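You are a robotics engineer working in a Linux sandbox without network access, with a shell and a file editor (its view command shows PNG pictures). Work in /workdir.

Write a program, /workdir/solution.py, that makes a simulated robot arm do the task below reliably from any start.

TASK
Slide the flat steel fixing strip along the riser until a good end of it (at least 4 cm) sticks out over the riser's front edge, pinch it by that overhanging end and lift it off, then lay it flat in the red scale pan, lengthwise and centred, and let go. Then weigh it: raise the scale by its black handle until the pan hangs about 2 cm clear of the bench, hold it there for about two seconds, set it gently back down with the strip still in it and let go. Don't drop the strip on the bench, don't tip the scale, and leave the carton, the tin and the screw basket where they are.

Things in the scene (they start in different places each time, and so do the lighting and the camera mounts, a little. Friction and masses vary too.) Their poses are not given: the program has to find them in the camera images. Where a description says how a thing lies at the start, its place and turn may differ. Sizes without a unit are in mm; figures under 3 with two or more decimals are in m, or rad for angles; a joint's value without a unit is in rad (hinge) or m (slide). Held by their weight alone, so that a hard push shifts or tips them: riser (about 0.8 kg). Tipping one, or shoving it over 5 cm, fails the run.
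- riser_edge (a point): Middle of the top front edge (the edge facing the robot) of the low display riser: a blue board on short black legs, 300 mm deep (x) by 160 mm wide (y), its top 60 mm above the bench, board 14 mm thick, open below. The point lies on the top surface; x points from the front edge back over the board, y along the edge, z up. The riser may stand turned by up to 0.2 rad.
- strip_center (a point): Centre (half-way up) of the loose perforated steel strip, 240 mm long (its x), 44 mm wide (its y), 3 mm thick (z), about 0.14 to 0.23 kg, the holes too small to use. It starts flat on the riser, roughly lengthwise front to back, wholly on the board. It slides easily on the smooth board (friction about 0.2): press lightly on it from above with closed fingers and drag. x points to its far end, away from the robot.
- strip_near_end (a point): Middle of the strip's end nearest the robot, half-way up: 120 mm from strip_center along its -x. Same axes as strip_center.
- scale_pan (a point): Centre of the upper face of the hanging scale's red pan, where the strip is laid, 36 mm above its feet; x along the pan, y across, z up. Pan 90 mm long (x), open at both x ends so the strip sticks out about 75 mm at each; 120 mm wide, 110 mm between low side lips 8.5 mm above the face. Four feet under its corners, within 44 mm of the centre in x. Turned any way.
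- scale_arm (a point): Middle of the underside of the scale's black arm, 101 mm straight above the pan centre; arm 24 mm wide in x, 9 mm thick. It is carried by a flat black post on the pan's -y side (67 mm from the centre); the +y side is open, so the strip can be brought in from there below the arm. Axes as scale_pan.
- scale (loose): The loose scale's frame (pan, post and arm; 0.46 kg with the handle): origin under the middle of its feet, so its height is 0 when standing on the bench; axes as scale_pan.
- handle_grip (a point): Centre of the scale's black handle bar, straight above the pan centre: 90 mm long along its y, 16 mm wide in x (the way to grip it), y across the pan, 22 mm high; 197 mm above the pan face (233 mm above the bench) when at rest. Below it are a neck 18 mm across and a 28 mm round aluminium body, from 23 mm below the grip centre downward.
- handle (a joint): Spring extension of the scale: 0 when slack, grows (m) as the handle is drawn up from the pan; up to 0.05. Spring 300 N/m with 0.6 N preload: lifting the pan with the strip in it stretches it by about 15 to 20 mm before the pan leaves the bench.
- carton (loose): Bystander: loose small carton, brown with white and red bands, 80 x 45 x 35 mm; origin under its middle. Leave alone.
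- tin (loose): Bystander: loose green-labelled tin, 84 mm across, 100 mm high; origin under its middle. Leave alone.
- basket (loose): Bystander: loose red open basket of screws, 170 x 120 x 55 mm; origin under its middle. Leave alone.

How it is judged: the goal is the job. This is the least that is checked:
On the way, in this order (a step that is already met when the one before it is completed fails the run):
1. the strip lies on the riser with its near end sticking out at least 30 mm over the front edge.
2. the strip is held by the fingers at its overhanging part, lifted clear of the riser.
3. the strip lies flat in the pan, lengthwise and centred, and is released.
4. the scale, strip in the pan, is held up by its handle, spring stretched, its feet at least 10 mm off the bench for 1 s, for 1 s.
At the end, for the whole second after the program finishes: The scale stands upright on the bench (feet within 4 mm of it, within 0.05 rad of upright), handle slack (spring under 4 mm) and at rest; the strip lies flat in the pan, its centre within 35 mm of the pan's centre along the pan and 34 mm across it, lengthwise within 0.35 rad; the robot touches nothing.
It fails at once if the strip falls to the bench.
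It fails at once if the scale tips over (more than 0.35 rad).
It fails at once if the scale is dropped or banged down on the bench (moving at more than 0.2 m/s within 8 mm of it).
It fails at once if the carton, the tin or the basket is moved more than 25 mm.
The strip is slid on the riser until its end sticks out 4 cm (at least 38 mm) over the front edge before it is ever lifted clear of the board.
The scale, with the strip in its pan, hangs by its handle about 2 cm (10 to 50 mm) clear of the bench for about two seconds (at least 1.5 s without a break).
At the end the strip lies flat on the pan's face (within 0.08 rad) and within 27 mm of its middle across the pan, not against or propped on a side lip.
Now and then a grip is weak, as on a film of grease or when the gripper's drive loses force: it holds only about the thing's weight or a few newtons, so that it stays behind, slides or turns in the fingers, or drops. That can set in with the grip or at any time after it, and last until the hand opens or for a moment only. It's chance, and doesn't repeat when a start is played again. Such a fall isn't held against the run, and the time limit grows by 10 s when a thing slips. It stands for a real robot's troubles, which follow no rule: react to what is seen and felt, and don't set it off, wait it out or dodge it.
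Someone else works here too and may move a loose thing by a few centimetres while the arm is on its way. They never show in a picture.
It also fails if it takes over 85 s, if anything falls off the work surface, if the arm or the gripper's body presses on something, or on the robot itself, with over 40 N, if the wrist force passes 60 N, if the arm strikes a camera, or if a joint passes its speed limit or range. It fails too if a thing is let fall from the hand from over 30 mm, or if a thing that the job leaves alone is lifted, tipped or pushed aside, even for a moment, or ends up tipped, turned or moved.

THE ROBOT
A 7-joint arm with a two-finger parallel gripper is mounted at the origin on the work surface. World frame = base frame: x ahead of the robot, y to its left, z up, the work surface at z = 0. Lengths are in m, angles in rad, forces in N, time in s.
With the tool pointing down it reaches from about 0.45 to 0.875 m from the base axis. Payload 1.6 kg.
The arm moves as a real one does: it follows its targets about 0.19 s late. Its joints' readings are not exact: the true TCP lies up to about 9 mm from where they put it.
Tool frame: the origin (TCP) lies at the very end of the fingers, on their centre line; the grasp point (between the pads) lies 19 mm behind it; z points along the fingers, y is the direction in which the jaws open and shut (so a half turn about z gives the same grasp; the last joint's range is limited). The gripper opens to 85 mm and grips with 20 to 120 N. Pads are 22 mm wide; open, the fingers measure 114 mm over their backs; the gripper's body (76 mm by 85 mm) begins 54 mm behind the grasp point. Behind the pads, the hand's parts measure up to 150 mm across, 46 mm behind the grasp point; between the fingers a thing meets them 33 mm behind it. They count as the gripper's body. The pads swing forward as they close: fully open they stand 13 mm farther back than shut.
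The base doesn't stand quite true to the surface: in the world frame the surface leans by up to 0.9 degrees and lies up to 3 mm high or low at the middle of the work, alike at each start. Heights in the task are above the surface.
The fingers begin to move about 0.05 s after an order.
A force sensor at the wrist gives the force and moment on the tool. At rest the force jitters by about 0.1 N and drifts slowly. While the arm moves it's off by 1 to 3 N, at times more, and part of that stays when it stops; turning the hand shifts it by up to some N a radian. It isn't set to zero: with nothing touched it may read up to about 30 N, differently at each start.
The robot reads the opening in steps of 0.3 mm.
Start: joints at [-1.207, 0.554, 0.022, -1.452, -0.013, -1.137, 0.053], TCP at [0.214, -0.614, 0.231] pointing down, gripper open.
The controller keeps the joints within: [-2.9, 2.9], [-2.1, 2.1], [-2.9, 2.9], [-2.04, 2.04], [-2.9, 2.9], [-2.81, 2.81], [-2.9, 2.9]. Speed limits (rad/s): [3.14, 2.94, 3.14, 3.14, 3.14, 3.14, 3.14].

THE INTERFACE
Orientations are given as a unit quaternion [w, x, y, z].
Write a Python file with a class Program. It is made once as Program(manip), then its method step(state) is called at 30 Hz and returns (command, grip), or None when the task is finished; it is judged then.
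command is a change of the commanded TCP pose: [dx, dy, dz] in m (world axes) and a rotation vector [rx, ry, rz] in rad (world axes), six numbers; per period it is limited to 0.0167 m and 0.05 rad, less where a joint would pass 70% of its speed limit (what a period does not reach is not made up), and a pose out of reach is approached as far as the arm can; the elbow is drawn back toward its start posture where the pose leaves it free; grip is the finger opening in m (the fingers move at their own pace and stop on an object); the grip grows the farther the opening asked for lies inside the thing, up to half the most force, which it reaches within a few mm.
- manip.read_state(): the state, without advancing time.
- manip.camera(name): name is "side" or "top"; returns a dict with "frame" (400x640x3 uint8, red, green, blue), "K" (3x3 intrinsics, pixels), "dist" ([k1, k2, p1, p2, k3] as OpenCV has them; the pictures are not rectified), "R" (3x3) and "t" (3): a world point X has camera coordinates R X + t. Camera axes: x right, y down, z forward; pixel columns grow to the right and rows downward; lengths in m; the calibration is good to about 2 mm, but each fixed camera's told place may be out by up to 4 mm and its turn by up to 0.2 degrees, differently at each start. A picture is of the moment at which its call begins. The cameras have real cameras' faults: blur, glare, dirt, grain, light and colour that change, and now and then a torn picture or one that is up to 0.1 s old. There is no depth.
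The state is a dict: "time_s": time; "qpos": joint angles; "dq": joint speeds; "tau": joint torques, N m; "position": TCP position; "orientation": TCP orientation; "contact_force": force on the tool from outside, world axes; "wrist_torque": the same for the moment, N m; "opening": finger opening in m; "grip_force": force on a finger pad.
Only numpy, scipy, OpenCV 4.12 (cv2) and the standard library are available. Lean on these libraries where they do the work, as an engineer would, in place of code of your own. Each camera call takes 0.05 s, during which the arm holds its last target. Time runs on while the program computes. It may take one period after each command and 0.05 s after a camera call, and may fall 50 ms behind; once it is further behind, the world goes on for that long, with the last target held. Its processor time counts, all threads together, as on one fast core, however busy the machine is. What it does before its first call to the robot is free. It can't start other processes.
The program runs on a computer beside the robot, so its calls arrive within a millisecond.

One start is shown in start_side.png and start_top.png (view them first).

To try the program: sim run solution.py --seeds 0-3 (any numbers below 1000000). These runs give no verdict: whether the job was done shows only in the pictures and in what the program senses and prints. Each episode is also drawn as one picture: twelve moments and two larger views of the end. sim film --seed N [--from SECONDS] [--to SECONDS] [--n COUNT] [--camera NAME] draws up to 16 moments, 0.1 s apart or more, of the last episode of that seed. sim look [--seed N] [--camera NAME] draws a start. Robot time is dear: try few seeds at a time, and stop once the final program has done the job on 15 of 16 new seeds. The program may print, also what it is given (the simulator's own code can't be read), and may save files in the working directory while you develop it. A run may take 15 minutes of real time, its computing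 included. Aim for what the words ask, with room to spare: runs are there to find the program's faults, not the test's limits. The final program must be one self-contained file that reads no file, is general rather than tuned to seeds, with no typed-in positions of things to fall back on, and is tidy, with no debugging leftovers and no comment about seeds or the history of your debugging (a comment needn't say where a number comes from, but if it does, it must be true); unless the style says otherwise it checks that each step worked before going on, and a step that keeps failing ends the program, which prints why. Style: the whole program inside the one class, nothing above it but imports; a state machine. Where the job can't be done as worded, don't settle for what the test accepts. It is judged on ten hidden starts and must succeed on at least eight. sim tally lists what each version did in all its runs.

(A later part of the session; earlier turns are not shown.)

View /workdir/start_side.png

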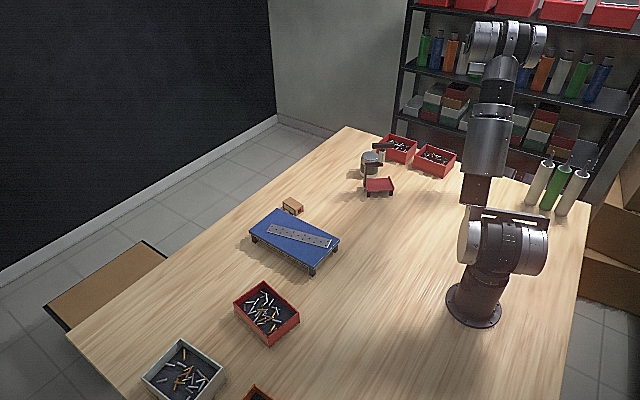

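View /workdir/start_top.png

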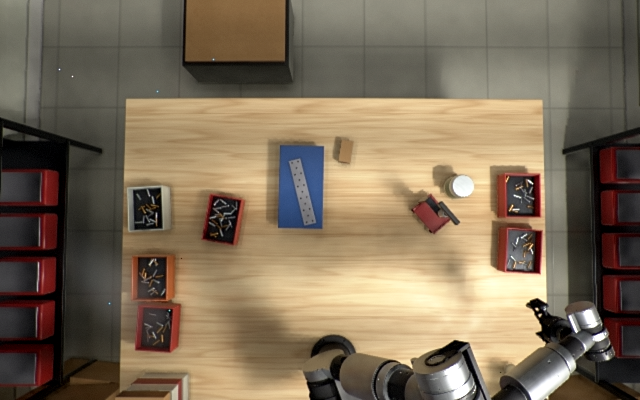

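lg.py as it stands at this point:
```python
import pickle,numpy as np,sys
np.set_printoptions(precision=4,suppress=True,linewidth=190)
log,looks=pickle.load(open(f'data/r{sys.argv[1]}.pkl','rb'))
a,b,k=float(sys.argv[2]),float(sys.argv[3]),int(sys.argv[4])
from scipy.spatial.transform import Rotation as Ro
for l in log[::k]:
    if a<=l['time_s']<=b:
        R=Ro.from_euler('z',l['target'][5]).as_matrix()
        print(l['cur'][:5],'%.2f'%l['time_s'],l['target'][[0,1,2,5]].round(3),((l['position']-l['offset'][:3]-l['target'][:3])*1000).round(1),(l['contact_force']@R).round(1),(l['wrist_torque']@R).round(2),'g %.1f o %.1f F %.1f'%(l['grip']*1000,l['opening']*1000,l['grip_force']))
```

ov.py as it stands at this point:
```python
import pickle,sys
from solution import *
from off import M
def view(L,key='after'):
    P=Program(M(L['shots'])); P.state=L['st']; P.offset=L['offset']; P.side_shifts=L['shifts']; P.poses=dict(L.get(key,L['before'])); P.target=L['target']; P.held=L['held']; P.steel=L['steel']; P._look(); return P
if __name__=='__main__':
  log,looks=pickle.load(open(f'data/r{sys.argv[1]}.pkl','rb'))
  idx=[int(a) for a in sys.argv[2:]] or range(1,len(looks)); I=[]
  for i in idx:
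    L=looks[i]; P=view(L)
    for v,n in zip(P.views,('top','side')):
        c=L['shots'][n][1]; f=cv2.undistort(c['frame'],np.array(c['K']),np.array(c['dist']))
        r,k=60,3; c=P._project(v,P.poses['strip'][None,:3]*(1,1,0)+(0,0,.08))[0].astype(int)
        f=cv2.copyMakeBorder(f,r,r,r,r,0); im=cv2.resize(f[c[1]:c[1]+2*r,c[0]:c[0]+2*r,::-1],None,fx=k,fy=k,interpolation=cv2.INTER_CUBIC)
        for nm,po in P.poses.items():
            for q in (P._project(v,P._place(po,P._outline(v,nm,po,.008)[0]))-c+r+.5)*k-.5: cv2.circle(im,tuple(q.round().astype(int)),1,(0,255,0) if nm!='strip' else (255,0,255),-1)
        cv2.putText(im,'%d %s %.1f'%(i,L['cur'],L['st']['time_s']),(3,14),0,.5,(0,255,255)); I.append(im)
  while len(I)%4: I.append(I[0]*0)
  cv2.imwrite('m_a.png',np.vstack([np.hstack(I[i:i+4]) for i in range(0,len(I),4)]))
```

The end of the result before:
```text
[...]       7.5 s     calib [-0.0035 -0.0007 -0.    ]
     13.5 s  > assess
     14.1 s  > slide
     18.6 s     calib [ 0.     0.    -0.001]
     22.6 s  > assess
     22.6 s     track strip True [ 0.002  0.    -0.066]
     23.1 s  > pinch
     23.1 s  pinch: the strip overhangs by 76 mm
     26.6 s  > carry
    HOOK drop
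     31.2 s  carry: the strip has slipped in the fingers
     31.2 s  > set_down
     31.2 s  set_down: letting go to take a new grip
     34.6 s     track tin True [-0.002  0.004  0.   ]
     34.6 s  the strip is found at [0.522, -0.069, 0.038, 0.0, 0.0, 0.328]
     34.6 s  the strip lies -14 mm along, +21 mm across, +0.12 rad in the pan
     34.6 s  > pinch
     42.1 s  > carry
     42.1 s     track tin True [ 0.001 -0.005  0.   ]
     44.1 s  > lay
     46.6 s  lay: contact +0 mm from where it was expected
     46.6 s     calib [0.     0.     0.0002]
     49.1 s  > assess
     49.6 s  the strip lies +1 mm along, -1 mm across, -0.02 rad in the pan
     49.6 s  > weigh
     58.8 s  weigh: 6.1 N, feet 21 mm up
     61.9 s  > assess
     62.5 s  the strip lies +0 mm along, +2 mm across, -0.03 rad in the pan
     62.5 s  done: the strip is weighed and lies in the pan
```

```bash
cd /workdir; sim film --seed 15 --from 36.8 --to 38.4 --n 9; python3 lg.py 15 36.5 39 2 | cut -c1-150; echo; python3 lg.py 17 24.5 27.3 4 | cut -c1-150;echo; python3 lg.py 17 47 52 3 | cut -c1-150; python3 ov.py 17 4 5 6 7 8 9 10 11; python3 - <<'E'
import pickle
from ov import *
log,looks=pickle.load(open('data/r15.pkl','rb'))
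import cv2
L=looks[-1]
cv2.imwrite('m_b.png',np.hstack([cv2.resize(L['shots']['top'][0]['frame'][130:250,370:490,::-1],None,fx=5,fy=5,interpolation=cv2.INTER_CUBIC),cv2.resize(L['shots']['side'][0]['frame'][110:230,300:420,::-1],None,fx=5,fy=5,interpolation=cv2.INTER_CUBIC)]))
E
```

View /workdir/m_a.png

View /workdir/m_b.png

```text
picture: /workdir/pics/part_1_15.png
weigh 36.50 [ 0.61  -0.263  0.251  0.015] [-0.5 -0.3 -9. ] [-3.4 -2.  -3.9] [ 0.08 -0.14 -0.  ] g 0.0 o 14.6 F 58.4
weigh 36.57 [ 0.61  -0.263  0.254  0.015] [-0.6 -0.5 -9. ] [-3.1 -1.9 -4.1] [ 0.06 -0.1   0.01] g 0.0 o 14.6 F 58.4
weigh 36.63 [ 0.61  -0.263  0.257  0.015] [-0.5 -0.4 -8.9] [-3.  -1.3 -3.3] [ 0.14 -0.13  0.01] g 0.0 o 14.6 F 58.4
weigh 36.70 [ 0.61  -0.263  0.259  0.015] [-0.3 -0.3 -8.7] [-2.8 -1.2 -3.4] [ 0.12 -0.14  0.01] g 0.0 o 14.6 F 58.4
weigh 36.77 [ 0.61  -0.263  0.262  0.015] [-0.2 -0.2 -8.4] [-3.2 -1.4 -2.8] [ 0.12 -0.15  0.01] g 0.0 o 14.6 F 58.4
weigh 36.83 [ 0.61  -0.263  0.263  0.015] [-0.2 -0.1 -7.1] [-3.5 -1.2 -3.6] [ 0.13 -0.14  0.02] g 0.0 o 14.6 F 58.4
weigh 36.90 [ 0.61  -0.263  0.264  0.015] [-0.1 -0.1 -4.9] [-2.8 -1.6 -3.7] [ 0.12 -0.11  0.01] g 0.0 o 14.6 F 58.4
weigh 36.97 [ 0.61  -0.263  0.264  0.015] [-0.1 -0.1 -2.7] [-3.5 -1.6 -3.5] [ 0.12 -0.1   0.02] g 0.0 o 14.6 F 58.4
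weigh 37.03 [ 0.61  -0.263  0.264  0.015] [ 0.  -0.1 -1.3] [-2.7 -1.5 -3.2] [ 0.1  -0.14  0.  ] g 0.0 o 14.6 F 58.4
weigh 37.10 [ 0.61  -0.263  0.264  0.015] [-0.  -0.1 -0.5] [-2.7 -1.2 -3.1] [ 0.13 -0.14 -0.  ] g 0.0 o 14.6 F 58.4
weigh 37.17 [ 0.61  -0.263  0.264  0.015] [-0.1 -0.  -0.3] [-2.6 -1.3 -3. ] [ 0.14 -0.11 -0.  ] g 0.0 o 14.6 F 58.4
weigh 37.23 [ 0.61  -0.263  0.264  0.015] [-0.2 -0.  -0.2] [-2.8 -1.3 -3.5] [ 0.13 -0.11  0.  ] g 0.0 o 14.6 F 58.4
weigh 37.30 [ 0.61  -0.263  0.264  0.015] [-0.1 -0.  -0.1] [-2.8 -1.2 -3.3] [ 0.14 -0.13  0.01] g 0.0 o 14.6 F 58.4
weigh 37.37 [ 0.61  -0.263  0.264  0.015] [-0.1 -0.   0.1] [-2.6 -1.4 -3.3] [ 0.12 -0.12  0.01] g 0.0 o 14.6 F 58.4
weigh 37.43 [ 0.61  -0.263  0.264  0.015] [-0.1 -0.   0.2] [-2.4 -1.3 -3.3] [ 0.11 -0.11  0.01] g 0.0 o 14.6 F 58.4
weigh 37.50 [ 0.61  -0.263  0.264  0.015] [-0.1 -0.   0.2] [-2.5 -1.3 -3.3] [ 0.11 -0.12  0.  ] g 0.0 o 14.6 F 58.4
weigh 37.57 [ 0.61  -0.263  0.264  0.015] [-0.1 -0.   0.3] [-2.5 -1.1 -3.3] [ 0.11 -0.11  0.01] g 0.0 o 14.6 F 58.4
weigh 37.63 [ 0.61  -0.263  0.264  0.015] [-0.1 -0.   0.4] [-2.9 -1.2 -2.5] [ 0.17 -0.13  0.02] g 0.0 o 16.0 F 5.4
weigh 37.70 [ 0.61  -0.263  0.264  0.015] [ 0.5 -0.4  1.1] [-2.4 -1.6  3.2] [ 0.09 -0.14 -0.  ] g 0.0 o 19.0 F 0.0
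weigh 37.77 [ 0.61  -0.263  0.264  0.015] [ 0.6 -0.6  1.3] [-2.6 -1.5  3.3] [ 0.1  -0.14  0.02] g 0.0 o 19.0 F 0.0
weigh 37.83 [ 0.61  -0.263  0.264  0.015] [ 0.6 -0.5  1.3] [-2.4 -1.5  3.1] [ 0.1  -0.14 -0.01] g 18.0 o 19.0 F 0.0
weigh 37.90 [ 0.61  -0.263  0.264  0.015] [ 0.6 -0.4  1.3] [-2.4 -1.7  3.4] [ 0.11 -0.12 -0.02] g 21.0 o 18.4 F 0.0
weigh 37.97 [ 0.61  -0.263  0.264  0.015] [ 0.5 -0.4  1.3] [-2.4 -2.   3.3] [ 0.1  -0.15 -0.01] g 24.0 o 20.3 F 0.0
weigh 38.03 [ 0.61  -0.263  0.264  0.015] [ 0.5 -0.3  1.3] [-2.5 -1.9  3.1] [ 0.1  -0.15 -0.01] g 27.0 o 23.3 F 0.0
weigh 38.10 [ 0.61  -0.263  0.264  0.015] [ 0.5 -0.3  1.3] [-2.4 -1.7  3.2] [ 0.1  -0.15  0.01] g 34.6 o 26.3 F 0.0
weigh 38.17 [ 0.61  -0.263  0.264  0.015] [ 0.4 -0.3  1.2] [-2.7 -1.8  3.2] [ 0.1  -0.12 -0.01] g 42.2 o 32.0 F 0.0
weigh 38.23 [ 0.61  -0.263  0.264  0.015] [ 0.4 -0.2  1. ] [-2.4 -2.   3.5] [ 0.11 -0.13 -0.01] g 49.8 o 39.6 F 0.0
weigh 38.30 [ 0.61  -0.263  0.264  0.015] [ 0.4 -0.2  0.8] [-2.6 -1.8  3.3] [ 0.1  -0.14  0.  ] g 57.4 o 47.2 F 0.0
weigh 38.37 [ 0.61  -0.263  0.264  0.015] [ 0.3 -0.2  0.6] [-2.5 -2.1  3.4] [ 0.12 -0.12  0.02] g 65.0 o 54.7 F 0.0
weigh 38.43 [ 0.61  -0.263  0.264  0.015] [ 0.2 -0.1  0.4] [-2.8 -2.   3.2] [ 0.09 -0.13 -0.  ] g 65.0 o 62.3 F 0.0
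weigh 38.50 [ 0.61  -0.263  0.264  0.015] [ 0.1 -0.1  0.2] [-2.6 -1.5  3.3] [ 0.09 -0.14  0.01] g 65.0 o 65.0 F 0.0
weigh 38.57 [ 0.61  -0.263  0.265  0.015] [ 0.1 -0.1 -0.9] [-2.5 -1.5  3.4] [ 0.09 -0.15  0.02] g 65.0 o 65.0 F 0.0
weigh 38.63 [ 0.61  -0.263  0.268  0.015] [-0.1 -0.  -4.6] [-2.9 -1.6  3.3] [ 0.1  -0.16  0.01] g 65.0 o 65.0 F 0.0
weigh 38.70 [ 0.61  -0.263  0.275  0.015] [ -0.5   0.1 -10.9] [-3.2 -1.9  3.6] [ 0.09 -0.16  0.02] g 65.0 o 65.0 F 0.0
weigh 38.77 [ 0.61  -0.263  0.282  0.015] [ -1.1   0.4 -17.4] [-2.5 -1.   2.2] [ 0.08 -0.14  0.02] g 65.0 o 65.0 F 0.0
weigh 38.83 [ 0.61  -0.263  0.287  0.015] [ -1.1   0.3 -19.6] [-2.1 -2.2  2.8] [ 0.08 -0.15  0.01] g 65.0 o 65.0 F 0.0
weigh 38.90 [ 0.61  -0.263  0.29   0.015] [ -0.8   0.1 -16.4] [-2.5 -1.1  3.1] [ 0.09 -0.14  0.01] g 65.0 o 65.0 F 0.0
weigh 38.97 [ 0.61  -0.263  0.29   0.015] [ -0.4  -0.2 -10.5] [-2.8 -2.1  3.8] [ 0.08 -0.14  0.  ] g 65.0 o 65.0 F 0.0

pull_ 24.51 [0.489 0.014 0.005 0.755] [-0.1 -0.   2.4] [ 5.1 -5.8 -2.6] [0.29 0.18 0.25] g 0.0 o 0.0 F 0.0
pull_ 24.64 [0.489 0.014 0.004 0.755] [-0.1 -0.   2.4] [ 5.1 -5.6 -2.4] [0.3  0.19 0.23] g 0.0 o 0.0 F 0.0
pull_ 24.77 [0.489 0.014 0.002 0.755] [-0.1 -0.   2.4] [ 5.8 -5.7 -2. ] [0.28 0.19 0.26] g 0.0 o 0.0 F 0.0
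pull_ 24.91 [0.489 0.014 0.001 0.755] [-0.1 -0.   2.4] [ 5.6 -5.3 -2.4] [0.31 0.2  0.24] g 0.0 o 0.0 F 0.0
pull_ 25.04 [0.489 0.014 0.002 0.755] [-0.1 -0.   0.5] [ 5.3 -1.6 23.7] [1.07 0.13 0.24] g 0.0 o 0.0 F 13.1
pull_ 25.18 [0.489 0.014 0.003 0.755] [-0.1 -0.   0. ] [ 5.8 -2.5 21.6] [0.9  0.08 0.25] g 0.0 o 0.0 F 11.9
pull_ 25.31 [0.488 0.015 0.003 0.755] [ 0.8 -1.  -0.1] [ 5.9 -3.3 17.6] [0.77 0.05 0.25] g 0.0 o 0.0 F 9.9
pull_ 25.44 [0.482 0.021 0.003 0.755] [ 6.3 -6.7 -0.2] [ 4.2 -7.9  2.8] [-0.16  0.35  0.25] g 0.0 o -0.0 F 2.5
pull_ 25.57 [0.476 0.028 0.003 0.755] [ 9.1 -9.9  0.1] [ 5.  -6.4 -1.5] [0.26 0.18 0.22] g 0.0 o -0.0 F 0.3
pull_ 25.71 [0.469 0.034 0.003 0.755] [  9.9 -10.8   0.3] [ 4.5 -6.1 -0.3] [0.19 0.17 0.21] g 0.0 o -0.0 F 0.7
pull_ 25.84 [0.463 0.041 0.003 0.755] [ 10.7 -11.1   0.5] [ 4.2 -6.4  0.3] [0.04 0.19 0.24] g 0.0 o -0.0 F 1.6
pull_ 25.98 [0.457 0.048 0.002 0.755] [ 11.7 -11.5   0.7] [ 4.7 -8.3  2. ] [-0.1   0.21  0.24] g 0.0 o -0.0 F 2.4
pull_ 26.11 [0.45  0.055 0.002 0.755] [ 12.1 -11.6   0.9] [ 5.2 -9.4  3.3] [-0.24  0.22  0.25] g 0.0 o -0.0 F 3.3
pull_ 26.24 [0.447 0.058 0.002 0.755] [ 9.1 -8.2  1.1] [ 5.1 -8.8  6.1] [-0.34  0.17  0.22] g 0.0 o -0.0 F 4.5
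pull_ 26.38 [0.447 0.058 0.002 0.755] [ 5.  -3.7  1.1] [  5.  -10.    8.9] [-0.46  0.22  0.25] g 0.0 o -0.0 F 5.7
pull_ 26.51 [0.447 0.058 0.002 0.755] [ 3.6 -1.9  1.1] [ 4.7 -9.2  8.1] [-0.47  0.23  0.23] g 0.0 o -0.0 F 5.4
pull_ 26.64 [0.447 0.058 0.003 0.755] [ 3.1 -1.3  0.1] [ 5.1 -9.6  7.4] [-0.42  0.18  0.23] g 0.0 o -0.0 F 5.0
pull_ 26.77 [0.447 0.058 0.009 0.755] [ 2.4 -1.  -5.5] [ 6.1 -8.2  3.1] [-0.14  0.1   0.25] g 0.0 o -0.0 F 2.8
pull_ 26.91 [0.447 0.058 0.014 0.755] [-0.7  0.1 -8.9] [ 5.2 -4.5 -3.2] [0.34 0.2  0.26] g 0.0 o 0.0 F 0.0
pull_ 27.04 [0.447 0.058 0.014 0.755] [-1.3 -0.2 -4.1] [ 5.3 -5.7 -2.5] [0.33 0.18 0.23] g 0.0 o 0.0 F 0.0
pull_ 27.18 [0.447 0.058 0.019 0.755] [-0.6  0.  -5.8] [ 5.4 -5.9 -2.8] [0.31 0.18 0.25] g 0.0 o 0.0 F 0.0

pinch 47.04 [ 0.425  0.082 -0.014 -0.819] [-0.1 -0.   1.9] [ 4.6  6.7 -2.6] [-0.18  0.15  0.09] g 85.0 o 85.1 F 0.0
pinch 47.14 [ 0.425  0.082 -0.013 -0.819] [-0. -0. -0.] [3.8 6.4 5.9] [0.13 0.34 0.14] g 85.0 o 85.1 F 4.1
pinch 47.24 [ 0.425  0.082 -0.011 -0.819] [ 0.  -0.  -1.7] [ 0.9  5.6 12.2] [0.29 0.83 0.25] g 85.0 o 85.1 F 7.1
pinch 47.34 [ 0.425  0.082 -0.008 -0.819] [ 0.   0.  -5.4] [ 2.   5.6 11.3] [0.24 0.64 0.21] g 85.0 o 85.1 F 6.7
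pinch 47.44 [ 0.425  0.082 -0.004 -0.819] [-0.2 -0.3 -8.6] [ 4.2  6.7 -2.1] [-0.16  0.15  0.07] g 85.0 o 85.1 F 0.0
pinch 47.54 [ 0.425  0.082 -0.002 -0.819] [-0.7 -0.9 -7.4] [ 5.3  6.4 -2.8] [-0.15  0.16  0.12] g 85.0 o 85.1 F 0.0
pinch 47.64 [ 0.425  0.082 -0.002 -0.819] [-0.7 -0.9 -3.6] [ 4.8  6.7 -2.4] [-0.17  0.16  0.09] g 85.0 o 85.1 F 0.0
pinch 47.74 [ 0.425  0.082 -0.002 -0.819] [-0.6 -0.5 -1.3] [ 4.7  6.1 -2.9] [-0.15  0.16  0.09] g 82.3 o 85.1 F 0.0
pinch 47.84 [ 0.425  0.082 -0.002 -0.819] [-0.4 -0.1 -0.5] [ 4.3  6.3 -2.4] [-0.14  0.16  0.1 ] g 74.3 o 81.0 F 0.0
pinch 47.94 [ 0.425  0.082 -0.002 -0.819] [-0.3 -0.1 -0.3] [ 4.5  6.2 -2.7] [-0.14  0.14  0.09] g 66.3 o 73.2 F 0.0
pinch 48.04 [ 0.425  0.082 -0.002 -0.819] [-0.3 -0.1 -0.2] [ 4.7  6.6 -2.7] [-0.16  0.16  0.1 ] g 58.3 o 65.0 F 0.0
pinch 48.14 [ 0.425  0.082 -0.002 -0.819] [-0.2 -0.1 -0.2] [ 4.6  6.5 -2.5] [-0.15  0.16  0.09] g 55.3 o 57.7 F 0.0
pinch 48.24 [ 0.425  0.082 -0.002 -0.819] [-0.2 -0.1 -0.1] [ 4.6  6.8 -2.6] [-0.16  0.16  0.1 ] g 52.3 o 54.7 F 0.0
pinch 48.34 [ 0.425  0.082 -0.002 -0.819] [-0.1 -0.  -0. ] [ 4.2  6.4 -2.4] [-0.15  0.14  0.09] g 49.3 o 51.8 F 0.0
pinch 48.44 [ 0.425  0.082 -0.002 -0.819] [0. 0. 0.] [ 4.7  7.  -2.5] [-0.14  0.13  0.08] g 46.3 o 48.8 F 0.0
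pinch 48.54 [ 0.425  0.082 -0.002 -0.819] [0.1 0.1 0.1] [ 4.7  6.9 -2.5] [-0.12  0.15  0.12] g 43.3 o 45.8 F 0.0
pinch 48.64 [ 0.425  0.082 -0.002 -0.819] [0.1 0.1 0.3] [ 2.1  7.1 14.6] [-0.11  0.67  0.24] g 34.2 o 42.3 F 32.3
pinch 48.74 [ 0.425  0.082 -0.002 -0.819] [0.2 0.  0.8] [4. 6. 1.] [-0.19  0.26  0.15] g 25.0 o 40.6 F 60.0
pinch 48.84 [ 0.425  0.082 -0.002 -0.819] [0.2 0.  0.8] [4.1 6.1 0.8] [-0.18  0.28  0.16] g 25.0 o 40.6 F 60.0
pinch 48.94 [ 0.425  0.082 -0.002 -0.819] [0.2 0.  0.8] [4.1 6.1 1.1] [-0.19  0.26  0.16] g 25.0 o 40.6 F 60.0
pinch 49.04 [ 0.425  0.082 -0.002 -0.819] [0.2 0.  0.7] [4.1 6.1 1. ] [-0.19  0.26  0.17] g 25.0 o 40.6 F 60.0
pinch 49.14 [ 0.425  0.082  0.001 -0.819] [ 0.2  0.  -2. ] [4.  6.1 1. ] [-0.19  0.26  0.16] g 25.0 o 40.6 F 60.0
pinch 49.24 [ 0.425  0.082  0.008 -0.819] [ 0.1  0.1 -8.5] [ 4.6  6.1 -4. ] [-0.12  0.14  0.15] g 25.0 o 40.6 F 60.5
pinch 49.34 [ 0.425  0.082  0.015 -0.819] [ -0.5  -0.  -13. ] [ 4.6  6.1 -4.2] [-0.14  0.19  0.13] g 25.0 o 40.6 F 60.5
pinch 49.44 [ 0.425  0.082  0.022 -0.819] [ -0.5  -0.1 -14.4] [ 4.   7.2 -4.9] [-0.14  0.24  0.11] g 25.0 o 40.6 F 60.5
pinch 49.54 [ 0.425  0.082  0.029 -0.819] [ -0.2   0.  -14.5] [ 4.9  6.4 -5.4] [-0.19  0.34  0.09] g 25.0 o 40.6 F 60.6
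pinch 49.64 [ 0.425  0.082  0.036 -0.819] [ -0.2   0.2 -14.6] [ 5.2  6.6 -4.6] [-0.17  0.36  0.07] g 25.0 o 40.4 F 60.6
pinch 49.74 [ 0.425  0.082  0.043 -0.819] [ -0.1   0.2 -14.7] [ 4.3  6.9 -5. ] [-0.16  0.35  0.1 ] g 25.0 o 40.4 F 60.8
pinch 49.84 [ 0.425  0.082  0.05  -0.819] [ -0.    0.1 -14.7] [ 4.5  7.2 -4.4] [-0.16  0.34  0.08] g 25.0 o 40.4 F 61.0
pinch 49.94 [ 0.425  0.082  0.057 -0.819] [ -0.1   0.1 -14.8] [ 3.4  7.  -3.5] [-0.17  0.35  0.09] g 25.0 o 40.4 F 60.8
pinch 50.04 [ 0.425  0.082  0.064 -0.819] [ -0.    0.  -14.8] [ 4.4  5.8 -4.5] [-0.18  0.37  0.11] g 25.0 o 40.4 F 60.9
pinch 50.14 [ 0.425  0.082  0.071 -0.819] [ -0.1   0.1 -14.8] [ 4.2  6.8 -5.3] [-0.23  0.39  0.04] g 25.0 o 40.4 F 60.6
pinch 50.24 [ 0.425  0.082  0.078 -0.819] [ -0.1   0.  -14.8] [ 4.5  6.2 -4.6] [-0.15  0.35  0.09] g 25.0 o 39.8 F 60.5
pinch 50.34 [ 0.425  0.082  0.085 -0.819] [  0.1  -0.1 -14.7] [ 5.   6.7 -6.3] [-0.2   0.33  0.1 ] g 25.0 o 39.0 F 60.2
pinch 50.44 [ 0.425  0.082  0.09  -0.819] [  0.1  -0.1 -13.5] [ 4.7  6.7 -4.1] [-0.18  0.23  0.08] g 25.0 o 38.5 F 60.3
pinch 50.54 [ 0.425  0.082  0.092 -0.819] [ 0.  -0.1 -8.1] [ 4.7  5.3 -7.1] [-0.35  0.27  0.1 ] g 25.0 o 38.2 F 60.4
pinch 50.64 [ 0.425  0.082  0.092 -0.819] [-0.2 -0.1 -3.3] [ 5.2  5.6 -5.4] [-0.42  0.23  0.04] g 25.0 o 37.9 F 60.3
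pinch 50.74 [ 0.425  0.082  0.092 -0.819] [-0.2 -0.  -1.1] [ 4.5  5.7 -5.9] [-0.41  0.22  0.03] g 25.0 o 37.7 F 60.3
pinch 50.84 [ 0.425  0.082  0.092 -0.819] [-0.2 -0.1 -0.5] [ 4.5  5.  -4.4] [-0.46  0.25 -0.01] g 25.0 o 37.7 F 60.9
set_d 51.31 [ 0.425  0.082  0.091 -0.819] [-0.1 -0.2  0.2] [ 4.6  4.7 -4.8] [-0.54  0.2  -0.06] g 25.0 o 37.7 F 61.0
set_d 51.41 [ 0.425  0.082  0.089 -0.819] [-0.1 -0.1  2.4] [ 4.5  4.8 -4.7] [-0.52  0.21 -0.04] g 25.0 o 37.7 F 60.2
set_d 51.51 [ 0.425  0.082  0.086 -0.819] [-0.1 -0.1  5.8] [ 4.9  4.8 -4.8] [-0.54  0.2  -0.05] g 25.0 o 37.7 F 60.2
set_d 51.61 [ 0.425  0.082  0.082 -0.819] [0.4 0.4 8.3] [ 3.9  3.8 -3.9] [-0.76  0.31 -0.17] g 25.0 o 37.7 F 60.5
set_d 51.71 [ 0.425  0.082  0.079 -0.819] [0.7 1.2 8.3] [ 3.4  6.6 -4.2] [-0.32  0.32  0.02] g 25.0 o 37.7 F 61.7
set_d 51.81 [ 0.425  0.082  0.075 -0.819] [0.8 1.  7.9] [ 3.6  6.5 -3.9] [-0.15  0.26  0.08] g 25.0 o 37.7 F 63.6
set_d 51.91 [ 0.425  0.082  0.072 -0.819] [0.5 0.6 7.7] [ 4.1  6.5 -4.4] [-0.16  0.24  0.08] g 25.0 o 37.7 F 64.8
```

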